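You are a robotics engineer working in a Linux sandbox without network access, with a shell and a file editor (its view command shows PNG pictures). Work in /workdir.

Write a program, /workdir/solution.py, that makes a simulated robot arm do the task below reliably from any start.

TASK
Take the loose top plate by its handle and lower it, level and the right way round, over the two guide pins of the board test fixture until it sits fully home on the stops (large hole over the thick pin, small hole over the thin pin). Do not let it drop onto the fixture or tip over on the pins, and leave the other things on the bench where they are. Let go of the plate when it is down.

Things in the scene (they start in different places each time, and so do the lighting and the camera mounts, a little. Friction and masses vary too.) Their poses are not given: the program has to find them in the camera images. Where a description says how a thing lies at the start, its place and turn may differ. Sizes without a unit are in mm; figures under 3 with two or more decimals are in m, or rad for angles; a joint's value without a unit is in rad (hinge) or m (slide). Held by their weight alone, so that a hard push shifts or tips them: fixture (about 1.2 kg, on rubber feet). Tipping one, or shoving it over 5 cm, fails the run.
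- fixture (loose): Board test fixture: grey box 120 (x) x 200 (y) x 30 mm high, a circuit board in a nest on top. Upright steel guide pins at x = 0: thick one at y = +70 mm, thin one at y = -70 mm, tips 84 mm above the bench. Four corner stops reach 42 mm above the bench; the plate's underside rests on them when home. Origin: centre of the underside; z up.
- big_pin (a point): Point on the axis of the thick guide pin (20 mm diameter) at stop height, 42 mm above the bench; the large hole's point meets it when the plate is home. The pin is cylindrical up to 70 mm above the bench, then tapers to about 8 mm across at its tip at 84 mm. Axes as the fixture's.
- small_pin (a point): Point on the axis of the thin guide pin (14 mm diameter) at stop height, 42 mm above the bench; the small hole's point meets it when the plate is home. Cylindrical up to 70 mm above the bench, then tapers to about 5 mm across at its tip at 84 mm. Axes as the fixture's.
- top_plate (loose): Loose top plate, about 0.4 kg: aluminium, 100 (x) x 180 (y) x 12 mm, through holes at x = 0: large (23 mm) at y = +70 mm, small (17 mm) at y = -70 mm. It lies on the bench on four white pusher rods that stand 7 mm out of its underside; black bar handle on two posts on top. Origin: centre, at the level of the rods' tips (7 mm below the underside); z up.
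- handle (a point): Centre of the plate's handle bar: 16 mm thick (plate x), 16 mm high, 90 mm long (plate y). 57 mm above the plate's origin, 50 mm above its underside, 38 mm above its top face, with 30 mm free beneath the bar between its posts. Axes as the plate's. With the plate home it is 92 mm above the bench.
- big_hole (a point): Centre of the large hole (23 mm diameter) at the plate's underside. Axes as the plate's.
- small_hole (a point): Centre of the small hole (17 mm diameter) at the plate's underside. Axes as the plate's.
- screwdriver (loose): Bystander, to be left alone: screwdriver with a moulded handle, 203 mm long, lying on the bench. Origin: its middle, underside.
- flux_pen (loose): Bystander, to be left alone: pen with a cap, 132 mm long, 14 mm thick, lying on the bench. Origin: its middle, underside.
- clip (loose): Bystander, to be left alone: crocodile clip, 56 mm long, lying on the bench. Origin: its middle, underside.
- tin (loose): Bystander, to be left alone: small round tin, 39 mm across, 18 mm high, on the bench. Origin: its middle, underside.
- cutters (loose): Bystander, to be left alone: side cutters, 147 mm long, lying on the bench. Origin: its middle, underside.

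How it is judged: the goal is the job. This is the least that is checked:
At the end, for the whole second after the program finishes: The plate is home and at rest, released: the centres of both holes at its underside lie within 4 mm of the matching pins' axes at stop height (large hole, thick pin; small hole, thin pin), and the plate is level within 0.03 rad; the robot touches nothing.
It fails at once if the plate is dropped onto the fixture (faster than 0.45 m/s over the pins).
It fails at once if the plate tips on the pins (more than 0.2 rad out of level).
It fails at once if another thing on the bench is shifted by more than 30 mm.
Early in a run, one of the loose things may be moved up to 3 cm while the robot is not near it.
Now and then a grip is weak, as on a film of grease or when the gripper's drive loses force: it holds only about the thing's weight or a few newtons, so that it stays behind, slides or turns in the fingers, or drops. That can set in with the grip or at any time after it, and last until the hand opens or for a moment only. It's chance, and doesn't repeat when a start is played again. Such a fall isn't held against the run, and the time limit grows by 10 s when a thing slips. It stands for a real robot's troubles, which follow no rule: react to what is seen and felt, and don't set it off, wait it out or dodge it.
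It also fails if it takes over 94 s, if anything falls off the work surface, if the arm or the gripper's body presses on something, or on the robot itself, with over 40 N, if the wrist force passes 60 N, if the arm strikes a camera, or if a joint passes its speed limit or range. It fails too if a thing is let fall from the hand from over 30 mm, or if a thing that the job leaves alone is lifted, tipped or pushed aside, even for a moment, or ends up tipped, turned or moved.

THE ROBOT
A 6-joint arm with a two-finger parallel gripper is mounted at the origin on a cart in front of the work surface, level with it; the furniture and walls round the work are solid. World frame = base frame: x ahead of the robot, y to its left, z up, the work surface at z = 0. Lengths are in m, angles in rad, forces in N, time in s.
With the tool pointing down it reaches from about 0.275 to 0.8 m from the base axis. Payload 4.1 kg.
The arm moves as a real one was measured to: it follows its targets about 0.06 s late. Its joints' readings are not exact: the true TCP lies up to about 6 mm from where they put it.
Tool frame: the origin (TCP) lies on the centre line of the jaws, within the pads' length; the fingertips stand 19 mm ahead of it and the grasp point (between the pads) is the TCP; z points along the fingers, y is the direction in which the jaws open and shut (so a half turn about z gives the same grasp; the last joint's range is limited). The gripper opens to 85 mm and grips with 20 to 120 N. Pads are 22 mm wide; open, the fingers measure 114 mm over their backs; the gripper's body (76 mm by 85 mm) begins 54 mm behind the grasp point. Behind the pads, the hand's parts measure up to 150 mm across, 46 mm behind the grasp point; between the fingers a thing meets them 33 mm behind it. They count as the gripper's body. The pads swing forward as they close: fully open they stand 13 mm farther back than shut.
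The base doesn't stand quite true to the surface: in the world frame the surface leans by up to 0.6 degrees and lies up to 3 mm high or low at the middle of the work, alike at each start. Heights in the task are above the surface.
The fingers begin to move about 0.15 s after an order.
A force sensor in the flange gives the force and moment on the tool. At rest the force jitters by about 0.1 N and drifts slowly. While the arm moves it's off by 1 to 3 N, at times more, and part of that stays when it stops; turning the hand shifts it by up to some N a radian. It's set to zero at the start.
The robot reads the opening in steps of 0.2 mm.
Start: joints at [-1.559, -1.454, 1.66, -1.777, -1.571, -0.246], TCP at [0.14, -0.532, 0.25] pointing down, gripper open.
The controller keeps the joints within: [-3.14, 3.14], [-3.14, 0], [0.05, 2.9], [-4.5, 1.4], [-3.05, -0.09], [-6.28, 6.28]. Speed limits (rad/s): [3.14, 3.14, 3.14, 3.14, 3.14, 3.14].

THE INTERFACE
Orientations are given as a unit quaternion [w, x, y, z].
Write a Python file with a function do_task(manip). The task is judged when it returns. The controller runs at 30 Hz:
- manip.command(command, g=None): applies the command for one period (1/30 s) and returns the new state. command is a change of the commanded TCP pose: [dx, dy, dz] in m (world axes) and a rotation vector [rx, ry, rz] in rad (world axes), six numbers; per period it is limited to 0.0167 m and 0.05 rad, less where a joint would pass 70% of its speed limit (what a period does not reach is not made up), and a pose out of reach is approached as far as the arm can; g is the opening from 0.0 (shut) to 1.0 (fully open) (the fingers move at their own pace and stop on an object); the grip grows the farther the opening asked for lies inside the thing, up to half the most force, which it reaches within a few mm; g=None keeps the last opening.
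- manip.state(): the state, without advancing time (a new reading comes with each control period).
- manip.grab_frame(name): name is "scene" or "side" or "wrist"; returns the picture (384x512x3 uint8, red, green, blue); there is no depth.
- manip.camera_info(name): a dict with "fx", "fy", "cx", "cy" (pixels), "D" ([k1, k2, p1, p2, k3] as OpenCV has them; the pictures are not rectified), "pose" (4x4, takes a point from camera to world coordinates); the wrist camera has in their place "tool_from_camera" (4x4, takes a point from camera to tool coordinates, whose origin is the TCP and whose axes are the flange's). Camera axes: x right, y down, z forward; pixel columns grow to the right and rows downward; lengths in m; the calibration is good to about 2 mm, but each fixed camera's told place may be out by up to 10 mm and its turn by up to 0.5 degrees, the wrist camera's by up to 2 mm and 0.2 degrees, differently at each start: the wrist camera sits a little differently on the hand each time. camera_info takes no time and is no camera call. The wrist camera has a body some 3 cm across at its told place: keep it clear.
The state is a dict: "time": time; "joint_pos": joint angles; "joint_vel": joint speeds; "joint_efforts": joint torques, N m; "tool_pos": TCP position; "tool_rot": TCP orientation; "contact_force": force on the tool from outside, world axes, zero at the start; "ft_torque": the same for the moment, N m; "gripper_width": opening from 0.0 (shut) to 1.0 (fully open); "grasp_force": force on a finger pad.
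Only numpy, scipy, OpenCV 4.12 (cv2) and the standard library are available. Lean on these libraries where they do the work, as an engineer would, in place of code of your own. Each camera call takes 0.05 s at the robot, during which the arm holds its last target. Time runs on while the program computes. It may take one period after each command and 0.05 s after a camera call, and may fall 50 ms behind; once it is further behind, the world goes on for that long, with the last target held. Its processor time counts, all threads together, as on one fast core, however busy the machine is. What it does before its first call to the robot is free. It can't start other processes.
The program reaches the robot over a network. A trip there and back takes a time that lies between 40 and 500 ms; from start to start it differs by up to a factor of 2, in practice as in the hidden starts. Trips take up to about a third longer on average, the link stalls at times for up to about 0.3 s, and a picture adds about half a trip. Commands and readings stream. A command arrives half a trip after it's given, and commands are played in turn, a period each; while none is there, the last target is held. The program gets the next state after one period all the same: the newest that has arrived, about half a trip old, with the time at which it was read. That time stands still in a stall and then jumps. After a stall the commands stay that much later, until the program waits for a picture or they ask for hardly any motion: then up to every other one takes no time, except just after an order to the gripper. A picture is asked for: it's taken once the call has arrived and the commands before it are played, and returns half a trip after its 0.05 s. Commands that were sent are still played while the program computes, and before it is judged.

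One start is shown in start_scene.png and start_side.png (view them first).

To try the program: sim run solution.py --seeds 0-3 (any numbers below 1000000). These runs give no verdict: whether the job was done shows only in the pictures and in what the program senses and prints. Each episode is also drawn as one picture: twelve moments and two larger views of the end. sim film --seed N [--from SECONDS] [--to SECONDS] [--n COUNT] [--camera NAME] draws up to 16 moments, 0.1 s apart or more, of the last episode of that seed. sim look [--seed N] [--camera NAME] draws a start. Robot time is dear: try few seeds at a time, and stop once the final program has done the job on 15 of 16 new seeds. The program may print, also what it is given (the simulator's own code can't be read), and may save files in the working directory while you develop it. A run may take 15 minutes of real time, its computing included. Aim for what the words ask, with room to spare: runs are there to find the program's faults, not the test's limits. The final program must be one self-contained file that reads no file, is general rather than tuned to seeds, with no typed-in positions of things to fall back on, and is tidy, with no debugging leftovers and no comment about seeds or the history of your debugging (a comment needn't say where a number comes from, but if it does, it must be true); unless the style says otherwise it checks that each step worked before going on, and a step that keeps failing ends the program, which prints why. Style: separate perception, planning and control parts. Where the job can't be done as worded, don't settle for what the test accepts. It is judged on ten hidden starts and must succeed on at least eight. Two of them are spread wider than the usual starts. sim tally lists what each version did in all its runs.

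View /workdir/start_scene.png

View /workdir/start_side.png

```bash
cd /workdir; ls -la; sim --help; sim run --help; sim look --help; sim film --help; nproc; python3 -c "import cv2,scipy,numpy;print(cv2.__version__,scipy.__version__,numpy.__version__)"
```

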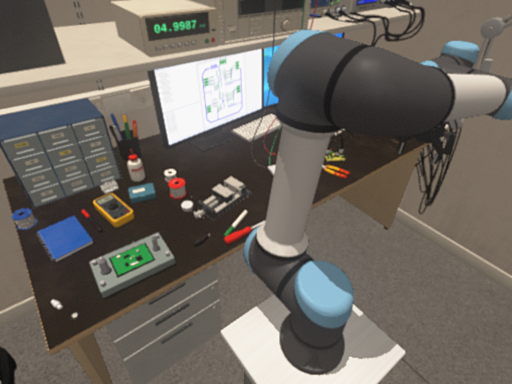

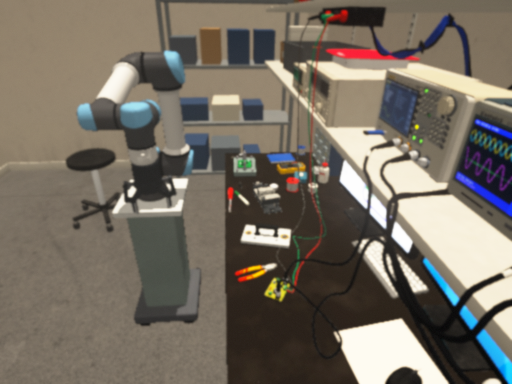

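```text
total 560
drwxr-xr-x  3 agent agent   4096 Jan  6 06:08 .
drwxr-xr-x 23 root  root    4096 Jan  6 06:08 ..
drwxr-xr-x  2 agent agent   4096 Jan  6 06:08 pics
-rw-r--r--  1 agent agent 298447 Jan  1  1970 start_scene.png
-rw-r--r--  1 agent agent 260020 Jan  1  1970 start_side.png
usage: sim [-h] {run,look,film,tally} ...

positional arguments:
  {run,look,film,tally}

options:
  -h, --help            show this help message and exit
usage: sim run [-h] [--seeds SEEDS] [--film] program

positional arguments:
  program

options:
  -h, --help     show this help message and exit
  --seeds SEEDS
  --film
usage: sim look [-h] [--seed SEED] [--camera CAMERA]

options:
  -h, --help       show this help message and exit
  --seed SEED
  --camera CAMERA
usage: sim film [-h] [--seed SEED] [--from START] [--to STOP] [--n N]
                [--camera CAMERA]

options:
  -h, --help       show this help message and exit
  --seed SEED
  --from START
  --to STOP
  --n N
  --camera CAMERA
4
4.12.0 1.16.1 2.3.5
```

```bash
cd /workdir; for s in 1 2 3 4 5 6; do sim look --seed $s; done; sim look --seed 1 --camera wrist; ls pics
```

```text
picture: /workdir/pics/look_1.png
picture: /workdir/pics/look_2.png
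picture: /workdir/pics/look_3.png
picture: /workdir/pics/look_4.png
picture: /workdir/pics/look_5.png
picture: /workdir/pics/look_6.png
picture: /workdir/pics/look_7.png
look_1.png
look_2.png
look_3.png
look_4.png
look_5.png
look_6.png
look_7.png
```

```bash
cd /workdir; python3 -c "
import cv2,numpy as np
ims=[cv2.imread(f'pics/look_{i}.png') for i in range(1,8)]
print([i.shape for i in ims])
"
```

View /workdir/pics/look_1.png

View /workdir/pics/look_7.png

```text
[(384, 512, 3), (384, 512, 3), (384, 512, 3), (384, 512, 3), (384, 512, 3), (384, 512, 3), (384, 512, 3)]
```

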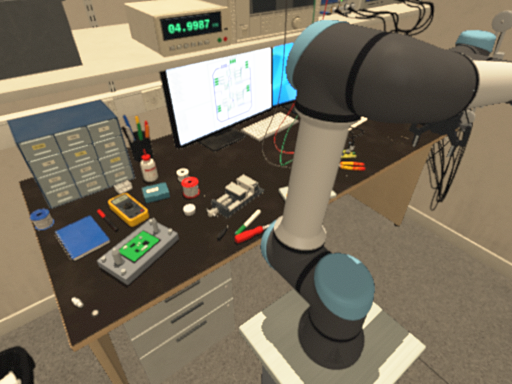

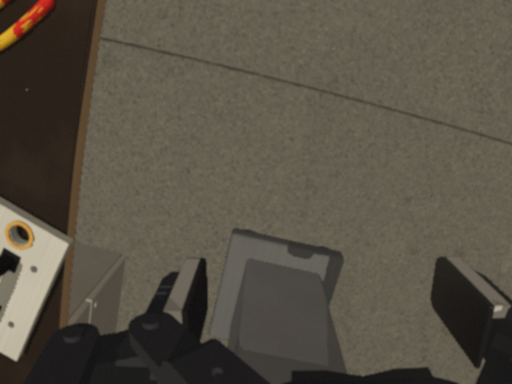

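```bash
cd /workdir; for s in 1 2 3 4 5 6; do sim look --seed $s --camera side; done; python3 -c "
import cv2,numpy as np
ims=[cv2.imread(f'pics/look_{i}.png') for i in range(1,7)]
cv2.imwrite('m1.png',np.vstack([np.hstack(ims[:3]),np.hstack(ims[3:])]))
ims=[cv2.resize(cv2.imread(f'pics/look_{i}.png')[120:320,170:370],None,fx=2.5,fy=2.5,interpolation=cv2.INTER_CUBIC) for i in range(8,14)]
cv2.imwrite('m2.png',np.vstack([np.hstack(ims[:3]),np.hstack(ims[3:])]))
"
cat > p0.py <<'E'
import numpy as np
np.set_printoptions(precision=4,suppress=True)
def do_task(m):
    for n in ['scene','side','wrist']:
        print(n,m.camera_info(n))
    print(m.state())
    for n in ['scene','side','wrist']:
        m.grab_frame(n); print(m.state()['time'])
E
sim run p0.py --seeds 1
```

View /workdir/m1.png

View /workdir/m2.png

```text
picture: /workdir/pics/look_8.png
picture: /workdir/pics/look_9.png
picture: /workdir/pics/look_10.png
picture: /workdir/pics/look_11.png
picture: /workdir/pics/look_12.png
picture: /workdir/pics/look_13.png
seed 1: ran (3.68 s)
  peaks (forces smoothed over 0.04 s; joint_speed as a share of its limit): {'wrist_N': 0.03, 'joint_speed': 0.0}
  printed:
    scene {'fx': 320.87598092481363, 'fy': 320.87598092481363, 'cx': 253.60673316945935, 'cy': 188.87924751202206, 'D': array([0.0272, 0.    , 0.    , 0.    , 0.    ]), 'pose': array([[-0.604 , -0.4933,  0.626 , -0.1939],
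           [-0.797 ,  0.3817, -0.4682,  0.3693],
           [-0.008 , -0.7817, -0.6236,  0.7433],
           [ 0.    ,  0.    ,  0.    ,  1.    ]])}
    side {'fx': 315.36296028554125, 'fy': 315.36296028554125, 'cx': 255.5260244584457, 'cy': 192.50430567402333, 'D': array([-0.0219,  0.    ,  0.    ,  0.    ,  0.    ]), 'pose': array([[ 0.9941, -0.0701,  0.0833,  0.3563],
           [-0.1078, -0.5269,  0.8431, -1.3481],
           [-0.0152, -0.8471, -0.5313,  0.776 ],
           [ 0.    ,  0.    ,  0.    ,  1.    ]])}
    wrist {'fx': 387.7734294412369, 'fy': 387.7734294412369, 'cx': 263.9514344902601, 'cy': 192.76912009688, 'D': array([-0.1091,  0.    ,  0.    ,  0.    ,  0.    ]), 'tool_from_camera': array([[-0.0012, -0.9611, -0.2762,  0.0709],
           [ 1.    , -0.0016,  0.0012, -0.0228],
           [-0.0016, -0.2762,  0.9611, -0.1232],
           [ 0.    ,  0.    ,  0.    ,  1.    ]])}
    {'time': 0.0, 'joint_pos': array([-1.5591, -1.4535,  1.66  , -1.7773, -1.5708, -0.2461]), 'joint_vel': array([-0.0007,  0.0005, -0.0032,  0.    ,  0.0032,  0.0027]), 'joint_efforts': array([  0.0357, -27.787 , -22.6959,  -2.5312,   0.0109,   0.0044]), 'tool_pos': array([ 0.1402, -0.5318,  0.2503]), 'tool_rot': array([-0.    ,  0.7921, -0.6104,  0.    ]), 'contact_force': array([0., 0., 0.]), 'ft_torque': array([0.0148, 0.0099, 0.0056]), 'grasp_force': 0.0, 'gripper_width': 1.0001405152224825}
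    0.5583
    1.35
    2.1417
1 run
```

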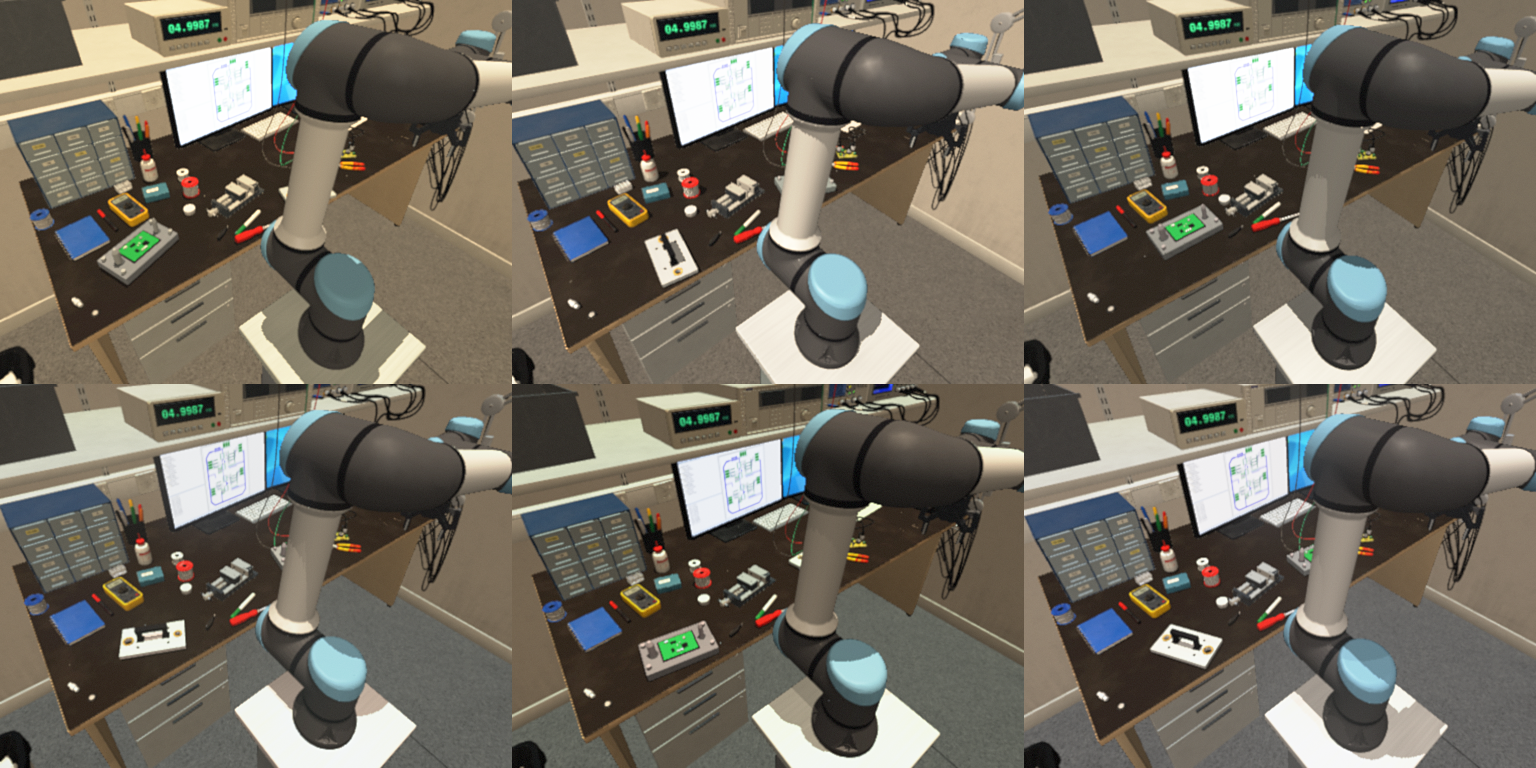

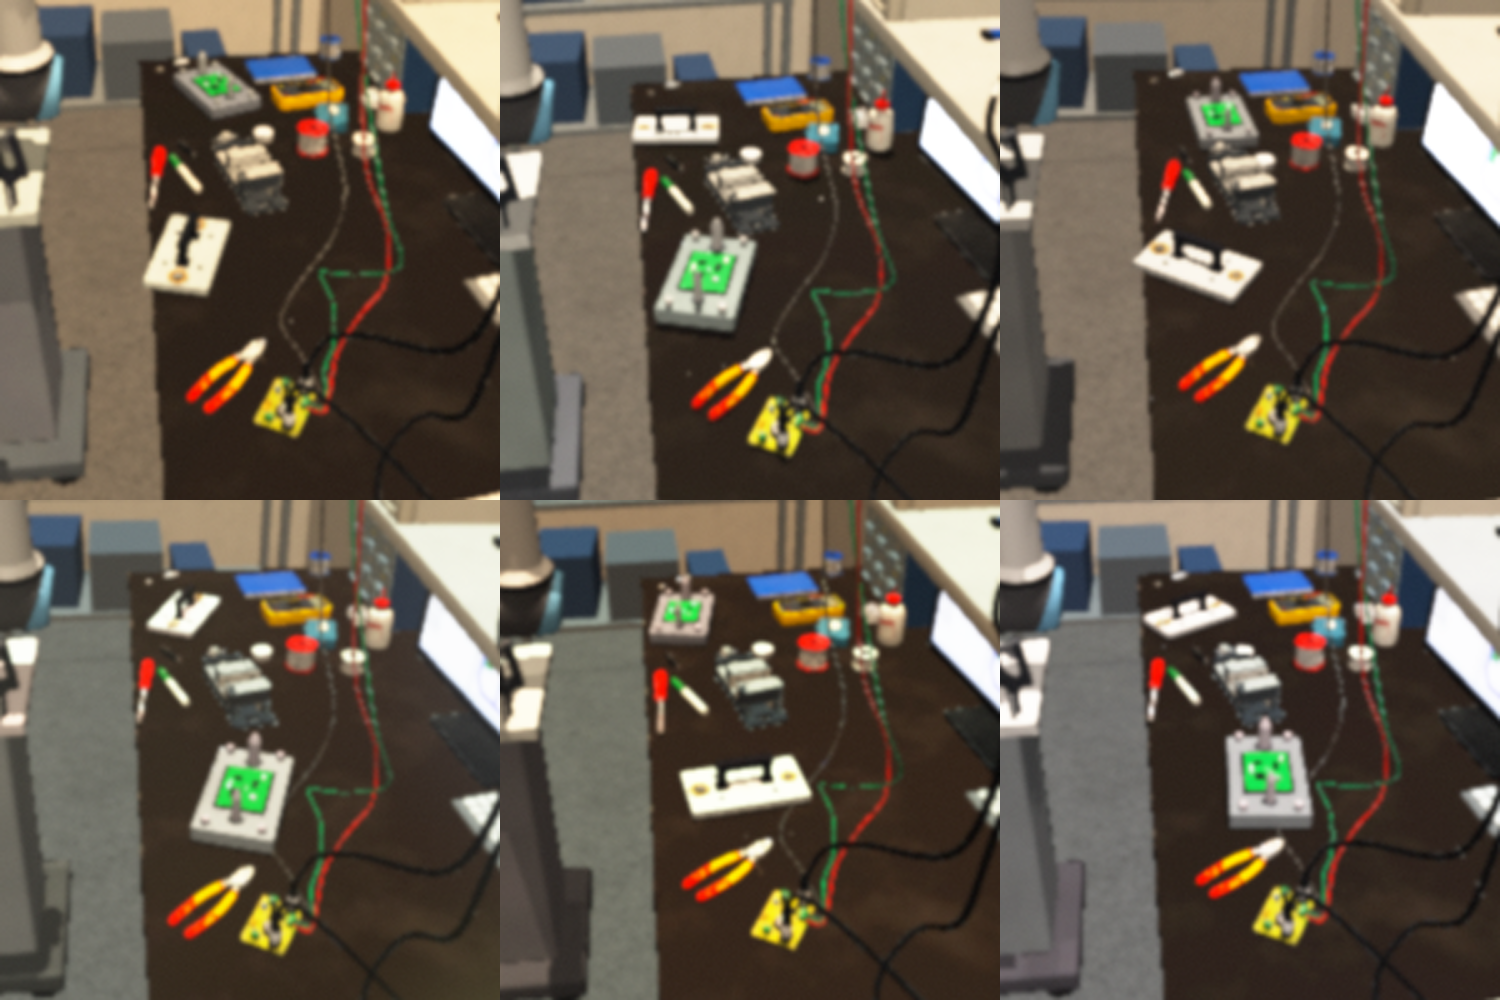

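```bash
cd /workdir; cat > rect0.py <<'E'
import cv2,numpy as np
cams={'scene':(320.876,253.6,188.88,0.0272,np.array([[-0.604 , -0.4933,  0.626 , -0.1939],[-0.797 ,  0.3817, -0.4682,  0.3693],[-0.008 , -0.7817, -0.6236,  0.7433],[0,0,0,1]]),'pics/look_1.png'),
'side':(315.36,255.53,192.5,-0.0219,np.array([[ 0.9941, -0.0701,  0.0833,  0.3563],[-0.1078, -0.5269,  0.8431, -1.3481],[-0.0152, -0.8471, -0.5313,  0.776 ],[0,0,0,1]]),'pics/look_8.png')}
out=[]
for n,(f,cx,cy,k,T,fn) in cams.items():
    y,x=np.meshgrid(np.arange(0.7,-0.7,-.001),np.arange(0.85,0.2,-.001))
    P=(np.stack([x,y,0*x+.02],-1)-T[:3,3])@T[:3,:3]
    u=P[...,:2]/P[...,2:];u=u*(1+k*(u**2).sum(-1,keepdims=True))*f+[cx,cy]
    im=cv2.remap(cv2.imread(fn),u.astype('f4'),None,cv2.INTER_CUBIC)
    for yy in np.arange(-.6,.7,.1): cv2.putText(im,f'{yy:.1f}',(int((.7-yy)*1000)-10,640),0,.4,(0,255,255)); im[::8,int((.7-yy)*1000)]=255
    for xx in np.arange(.3,.85,.1): cv2.putText(im,f'{xx:.1f}',(0,int((.85-xx)*1000)),0,.4,(0,255,255)); im[int((.85-xx)*1000),::8]=255
    out.append(im)
cv2.imwrite('m1.png',np.vstack(out))
E
python3 rect0.py
```

View /workdir/m1.png

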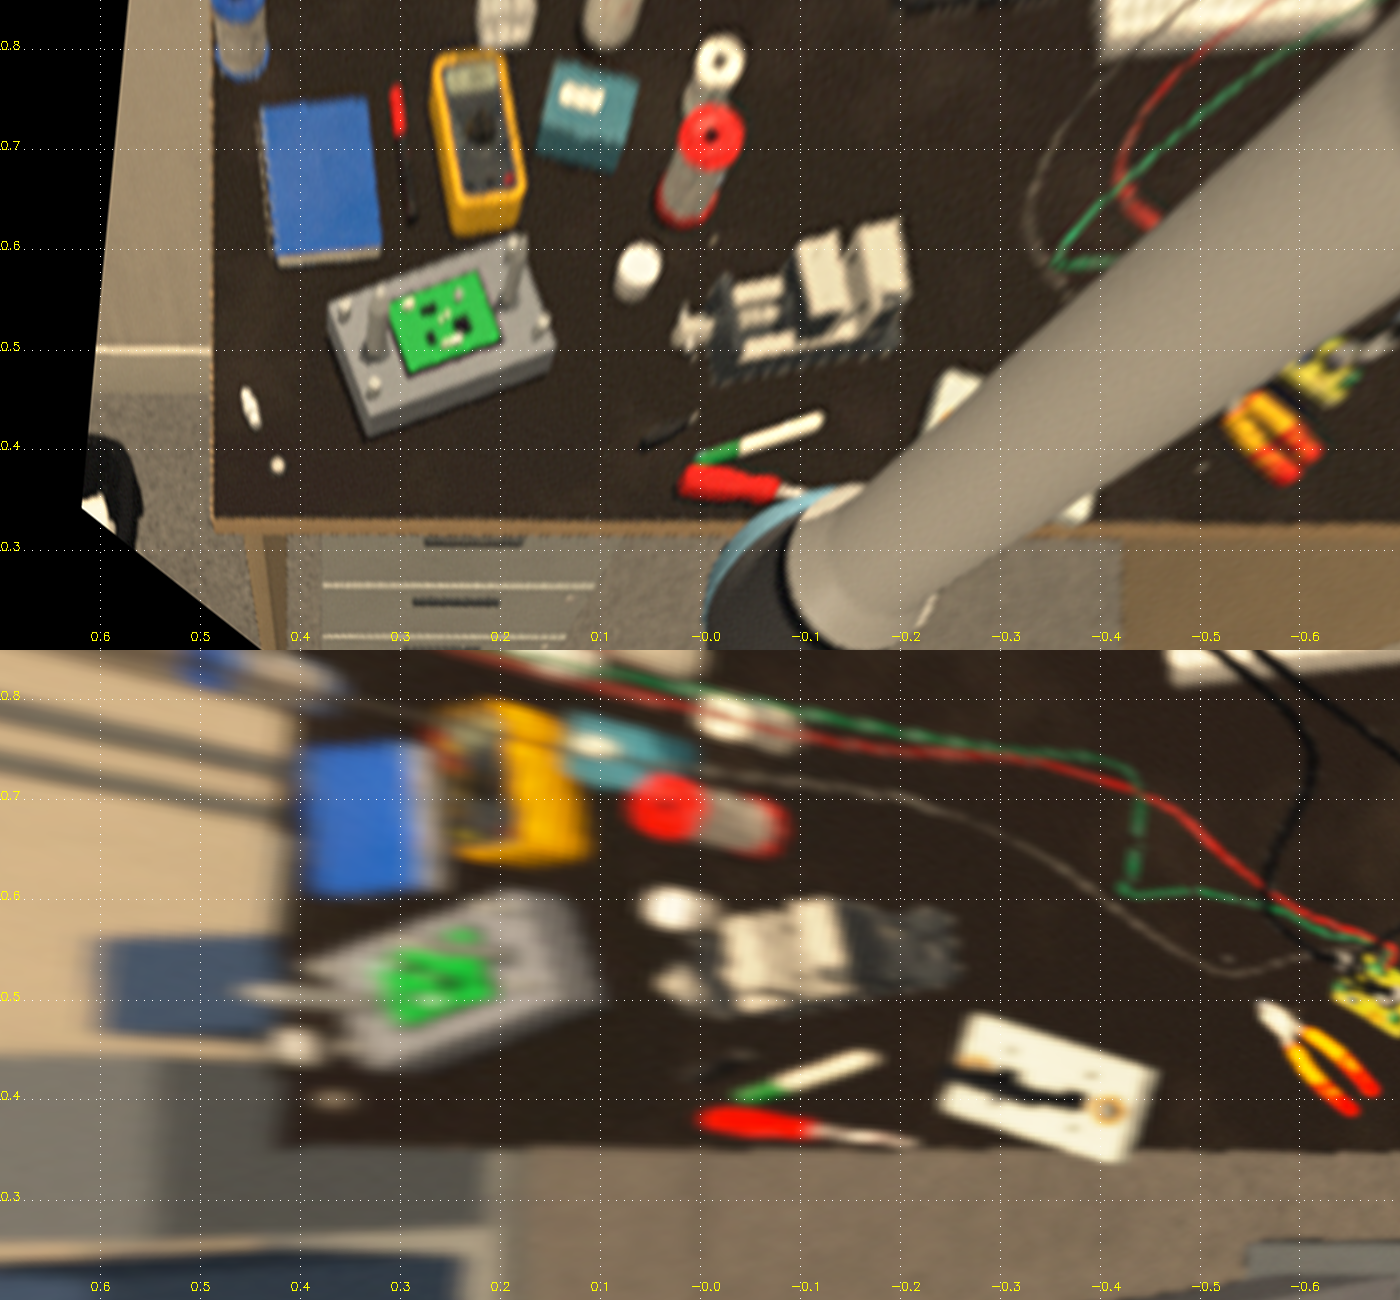

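```bash
cd /workdir; mkdir -p d; cat > p1.py <<'E'
import numpy as np,pickle
from scipy.spatial.transform import Rotation as Rot
def R_of(s): return Rot.from_quat(s['tool_rot'],scalar_first=True).as_matrix()
def down(yaw):
    c,s=np.cos(yaw),np.sin(yaw); return np.array([[c,s,0],[s,-c,0],[0,0,-1.]])
def do_task(m):
    s=m.state(); cur=[s['tool_pos'].copy(),R_of(s)]; shots=[]; log=[]
    def cmd(c,g=None):
        s=m.command(c,g); log.append((s,cur[0].copy())); return s
    def go(p,yaw,v=.3):
        p=np.array(p); d=p-cur[0]; r=Rot.from_matrix(down(yaw)@cur[1].T).as_rotvec()
        n=int(30*max(1.57*np.linalg.norm(d)/v,1.57*np.linalg.norm(r)/1.2,.5))
        for w in np.diff((1-np.cos(np.linspace(0,np.pi,n+1)))/2):
            cur[0]=cur[0]+d*w; cmd(np.r_[d*w,r*w])
        cur[1]=down(yaw)
    def shot(n='wrist'):
        for _ in range(6): cmd(np.zeros(6))
        im=m.grab_frame(n); s=m.state(); shots.append((n,im,s,m.camera_info(n),cur[0].copy(),cur[1].copy()))
        print(n,s['time'],s['tool_pos']-cur[0],s['contact_force'],s['joint_pos'])
    shot('side');shot('scene')
    go([.42,-.33,.27],-1.57);shot()
    go([.405,-.33,.17],-1.8);shot()
    go([.405,-.33,.11],-1.8);shot()
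    go([.42,-.2,.27],-1.57);
    go([.45,.0,.27],-1.57);shot();shot('scene')
    go([.47,.25,.27],-1.57);shot()
    go([.515,.26,.19],-1.2);shot()
    go([.515,.26,.14],-1.2);shot()
    go([.455,.24,.17],-1.2);shot()
    go([.515,.26,.17],-1.2+1.57);shot()
    pickle.dump((shots,log),open('d/e1.pkl','wb'))
E
sim run p1.py --seeds 1; python3 -c "
import pickle,cv2,numpy as np
sh,log=pickle.load(open('d/e1.pkl','rb'))
ims=[s[1][...,::-1] for s in sh if s[0]=='wrist']
cv2.imwrite('m1.png',np.vstack([np.hstack(ims[i:i+3]) for i in (0,3,6)]))
"
```

View /workdir/m1.png

```text
seed 1: ran (23.03 s)
  peaks (forces smoothed over 0.04 s; joint_speed as a share of its limit): {'wrist_N': 2.36, 'joint_speed': 0.38}
  printed:
    side 0.7667 [ 3.17573452e-06  1.47460209e-05 -1.10111463e-05] [0.0970667  0.09716667 0.06495476] [-1.559088 -1.4535    1.660044 -1.77732  -1.5708   -0.246084]
    scene 1.7667 [6.36748129e-06 2.89708858e-06 2.84109836e-05] [0.13217767 0.04140938 0.03207091] [-1.559088 -1.453524  1.659984 -1.777296 -1.570788 -0.246108]
    wrist 4.5833 [4.47061810e-06 3.10828161e-05 6.64617841e-06] [-1.03449437 -0.29216962 -0.161646  ] [-0.919512 -1.5       1.660188 -1.730952 -1.570788  0.650436]
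    wrist 6.0833 [ 1.76076782e-07  1.55075923e-05 -1.32171119e-05] [-1.95869104 -0.84865415  0.29745414] [-0.943104 -1.45878   1.881864 -1.993836 -1.570764  0.856908]
    wrist 7.5833 [ 7.90955295e-06 -3.48868444e-07  3.44517927e-05] [-2.18930465 -0.87908243  0.28829691] [-0.943104 -1.386108  1.970736 -2.155452 -1.570776  0.856848]
    wrist 10.6833 [1.89929836e-05 8.08272990e-06 1.38108223e-05] [-0.94741628 -0.6884205  -0.07386536] [-0.302352 -1.707324  1.860048 -1.72356  -1.570764  1.26762 ]
    scene 11.6667 [-6.94694513e-06  1.18030932e-06  8.12782970e-06] [-0.78843043 -0.78751106 -0.26040991] [-0.302364 -1.70736   1.860084 -1.723524 -1.5708    1.267608]
    wrist 13.9667 [ 7.76968384e-06 -2.80090130e-06  1.99161526e-05] [-0.90165759 -0.52517993 -0.22511255] [ 0.234396 -1.504272  1.66476  -1.7313   -1.5708    1.804368]
    wrist 15.4333 [ 8.07517768e-06 -2.05216811e-06 -8.15908762e-07] [0.3746301  0.21393797 0.25248719] [ 0.2331   -1.351308  1.698564 -1.918056 -1.570788  1.433112]
    wrist 16.95 [-2.05164967e-06  1.25227578e-05  3.84829194e-05] [0.08514482 0.40971566 0.28085272] [ 0.233124 -1.303812  1.776612 -2.043648 -1.570776  1.433124]
    wrist 18.4583 [2.95685957e-06 1.27508517e-05 1.59096625e-05] [0.56703658 0.14124767 0.23281431] [ 0.221868 -1.477524  1.902828 -1.996116 -1.570776  1.421856]
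    wrist 21.4917 [ 5.37832073e-06 -8.96776029e-06  1.18005421e-05] [ 0.52102907  6.49067685 -0.01824533] [ 0.2331   -1.334028  1.73148  -1.968252 -1.570812 -0.136908]
seed 1 drawn, picture: /workdir/pics/film_2_1.png
1 run
```

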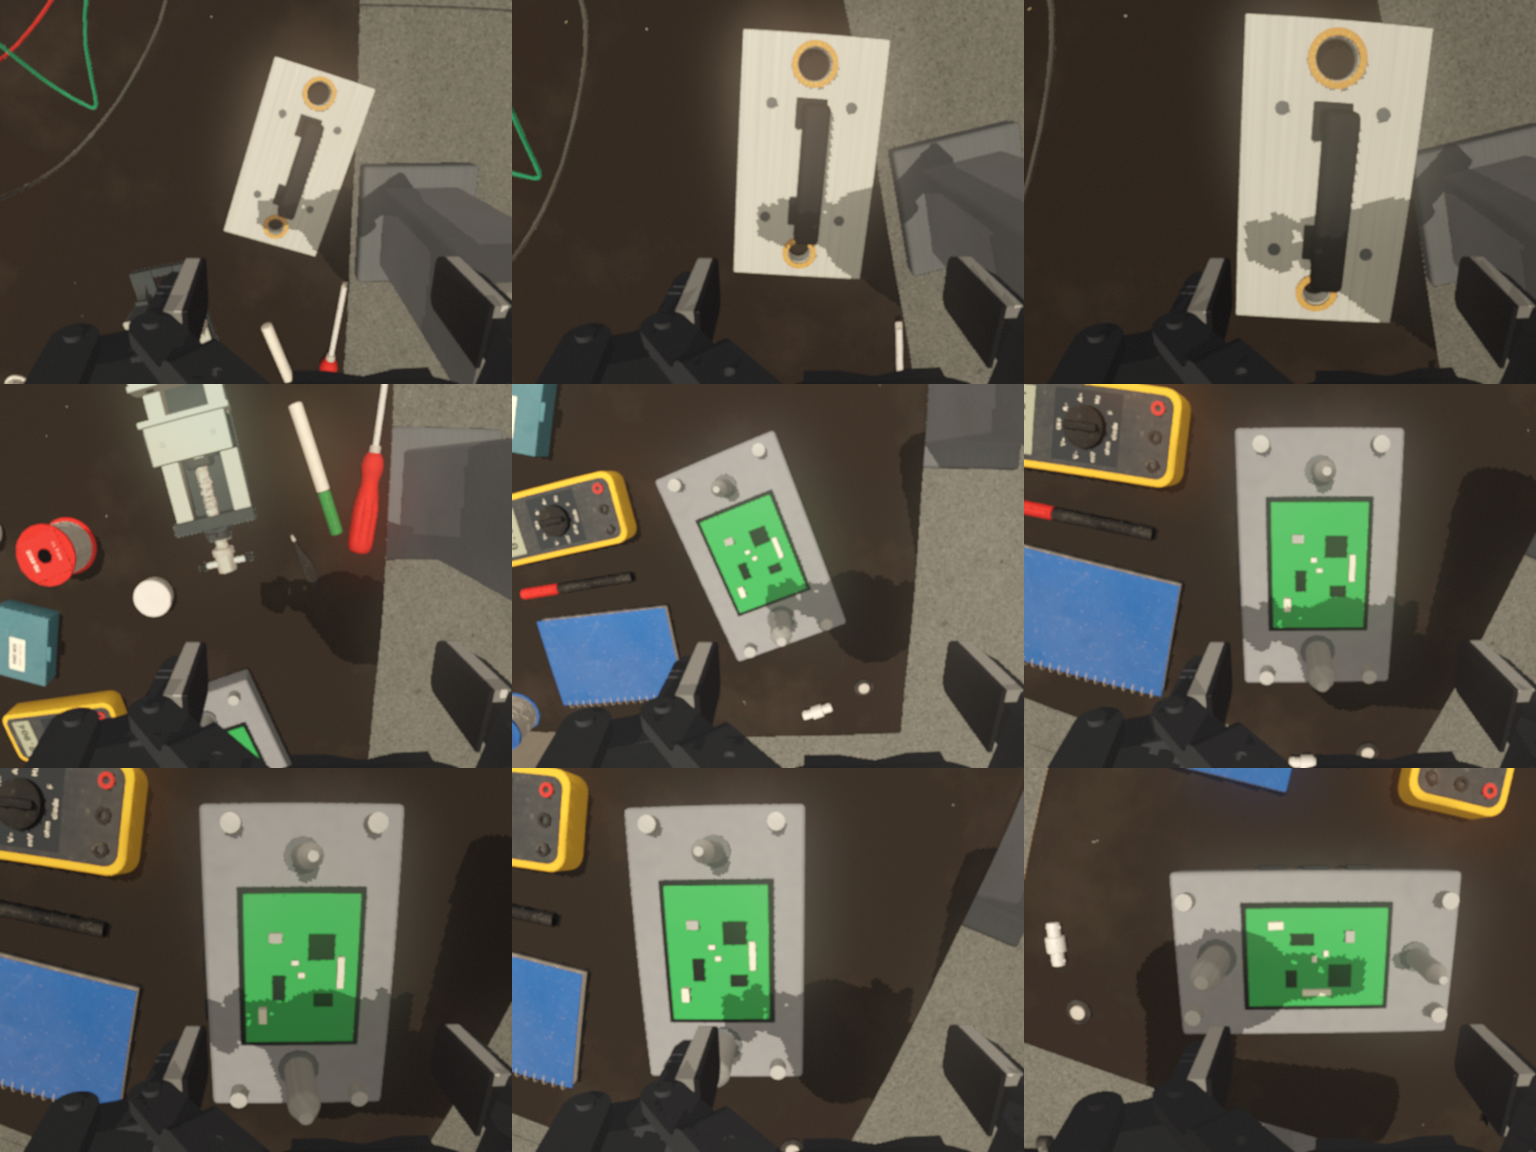

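```bash
cd /workdir; python3 -c "
import pickle,cv2,numpy as np
sh,log=pickle.load(open('d/e1.pkl','rb'))
ims=[s[1][...,::-1] for s in sh if s[0]=='wrist']
cv2.imwrite('m1.png',np.hstack([cv2.resize(ims[i][:,180:430],None,fx=3.2,fy=3.2,interpolation=cv2.INTER_CUBIC) for i in (2,6)]))
"
```

View /workdir/m1.png

View /workdir/pics/film_2_1.png

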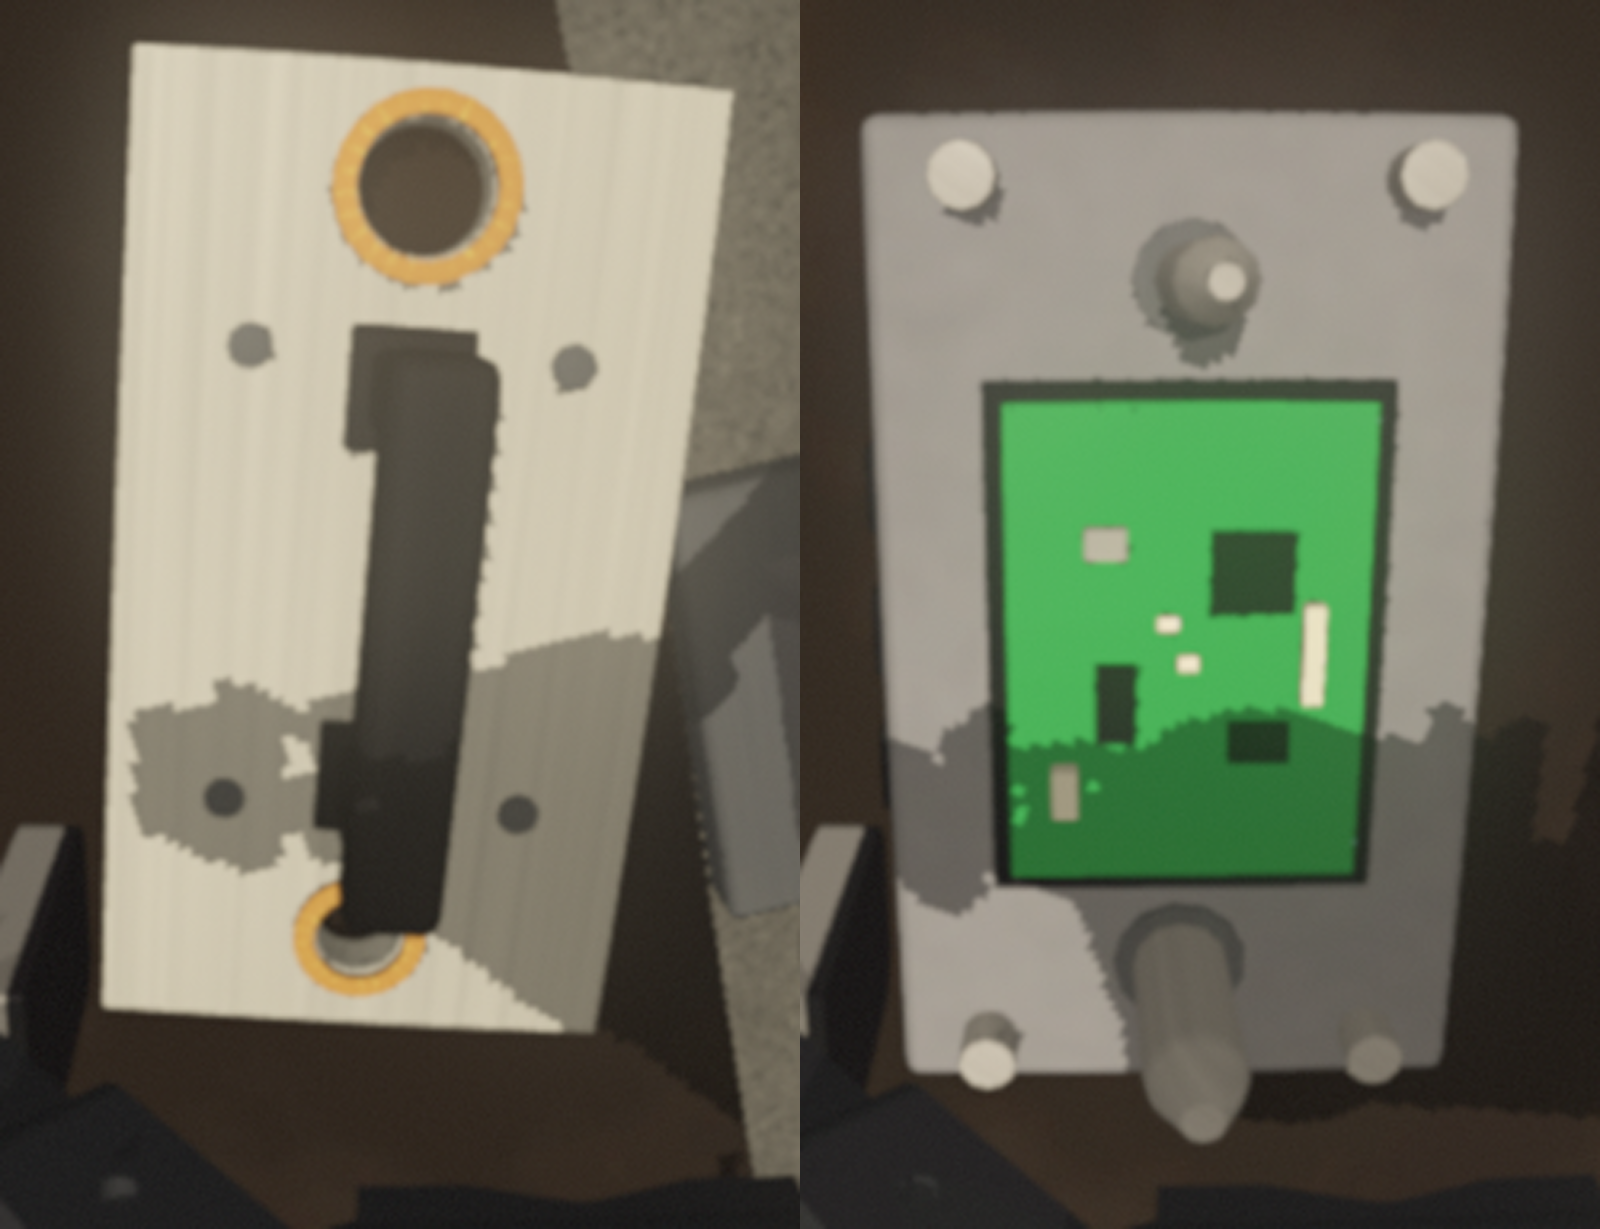

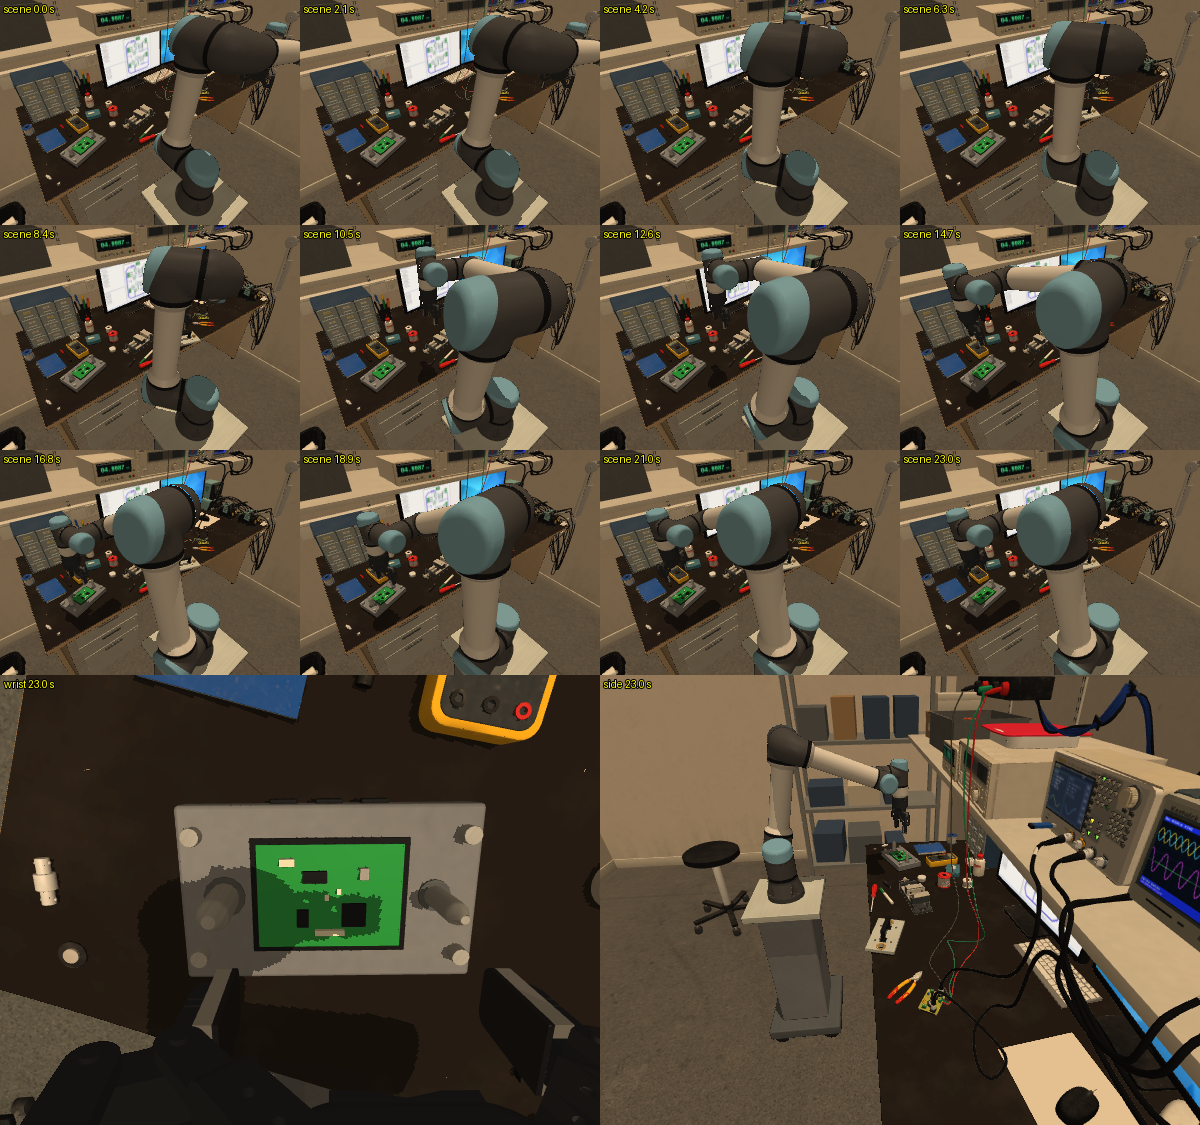

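```bash
cd /workdir; cat > meas.py <<'E'
import pickle,cv2,numpy as np
from scipy.spatial.transform import Rotation as Rot
from scipy.optimize import least_squares
np.set_printoptions(precision=2,suppress=True,linewidth=160)
sh,log=pickle.load(open('d/e1.pkl','rb'))
W=[s for s in sh if s[0]=='wrist']
def cam(s):
    T=np.eye(4);T[:3,:3]=Rot.from_quat(s[2]['tool_rot'],scalar_first=True).as_matrix();T[:3,3]=s[2]['tool_pos']
    i=s[3];return T@i['tool_from_camera'],np.array([[i['fx'],0,i['cx']],[0,i['fy'],i['cy']],[0,0,1]]),i['D']
def pose(s,obj,px):
    T,K,D=cam(s); ok,r,t=cv2.solvePnP(np.array(obj,float),np.array(px,float),K,D,flags=cv2.SOLVEPNP_IPPE)
    r,t=cv2.solvePnPRefineLM(np.array(obj,float),np.array(px,float),K,D,r,t)
    M=np.eye(4);M[:3,:3]=cv2.Rodrigues(r)[0];M[:3,3]=t[:,0];return T@M
P=pose(W[2],[[-.05,.09,.019],[.05,.09,.019],[.05,-.09,.019],[-.05,-.09,.019]],np.array([[133,42],[734,91],[596,1033],[101,1008]])/3.2+[180-.35,-.35])
F=pose(W[6],[[.06,-.1,.03],[-.06,-.1,.03],[-.06,.1,.03],[.06,.1,.03]],np.array([[62,113],[719,114],[641,1067],[108,1075]])/3.2+[180-.35,-.35])
for M in (P,F): print(M[:3,3]*1000,Rot.from_matrix(M[:3,:3]).as_euler('xyz',degrees=True))
pickle.dump((P,F),open('d/PF.pkl','wb'))
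def rect(s,M,z):
    T,K,D=cam(s); x,y=np.meshgrid(np.arange(-70,70,.25),np.arange(110,-110,-.25))
    p=np.stack([x,y,0*x+z],-1).reshape(-1,3)/1000; A=np.linalg.inv(T)@M
    u=cv2.projectPoints(p,cv2.Rodrigues(A[:3,:3])[0],A[:3,3],K,D)[0].reshape(*x.shape,2)
    im=cv2.remap(s[1][...,::-1].copy(),u.astype('f4'),None,cv2.INTER_CUBIC); im[::40,::4]=(0,0,255); im[::4,::40]=(0,0,255); return im
cv2.imwrite('m1.png',np.hstack([rect(W[2],P,19),rect(W[6],F,35),rect(W[6],F,42)]))
E
python3 meas.py
```

View /workdir/m1.png

```text
[ 365.11  141.8  -740.87] [ -62.86   16.43 -163.55]
[504.49 267.14 -10.13] [ 171.33    6.4  -160.97]
```

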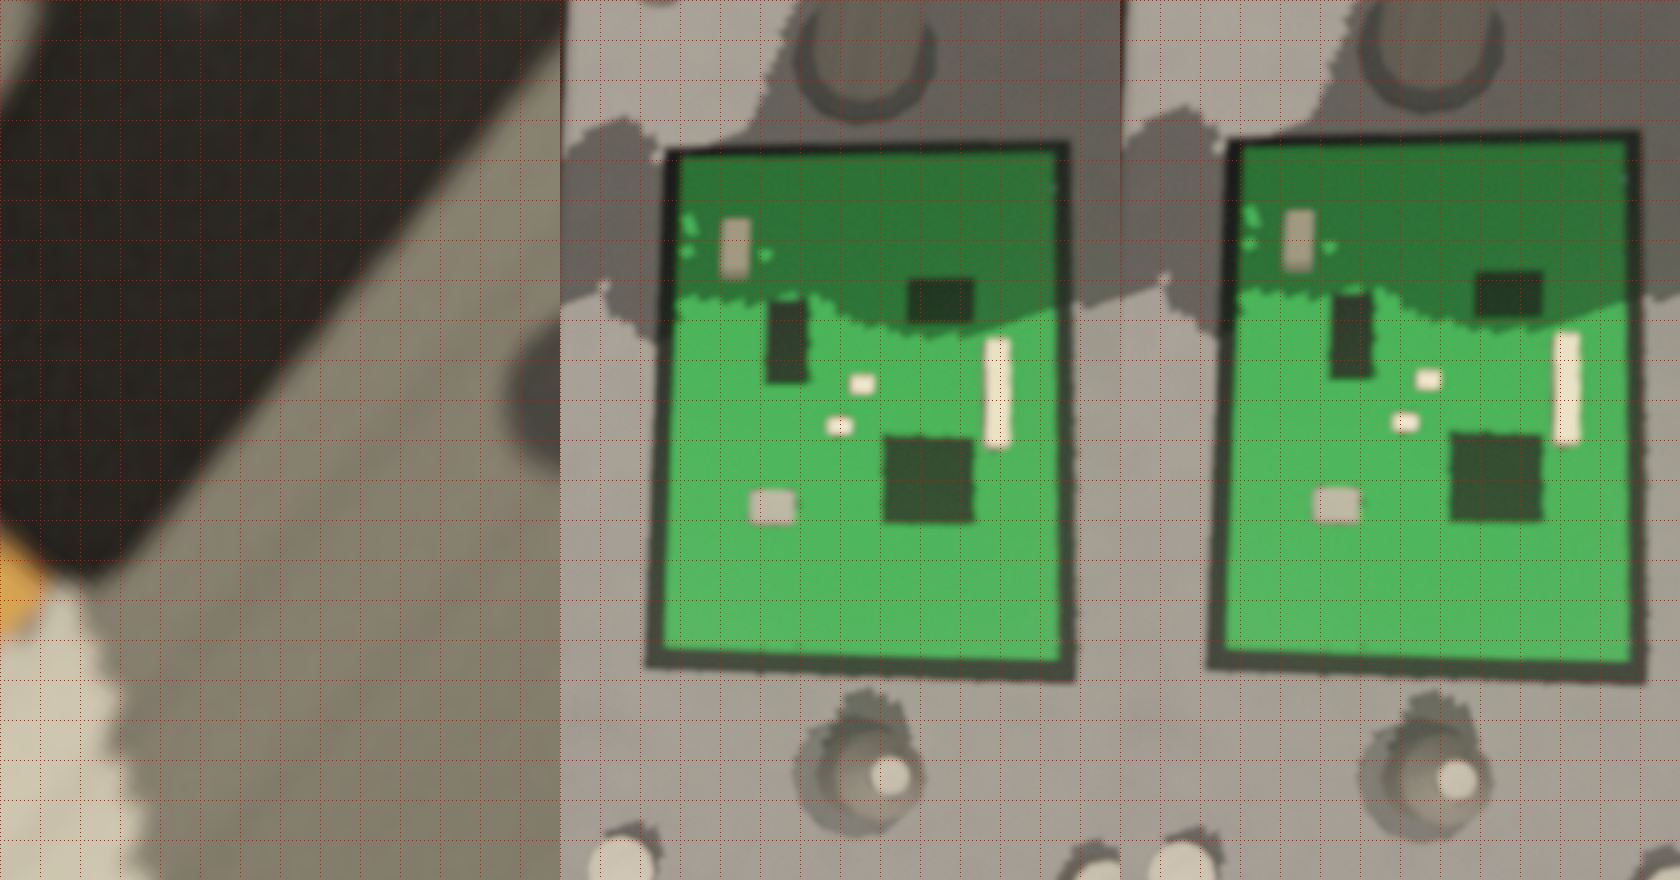

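```bash
cd /workdir; sed -i 's/SOLVEPNP_IPPE/SOLVEPNP_SQPNP/' meas.py; python3 meas.py
```

View /workdir/m1.png

```text
[ 402.37 -343.48   -1.32] [ -0.35  -0.3  163.19]
[513.79 261.73  -1.48] [ 0.89 -0.12 21.57]
```

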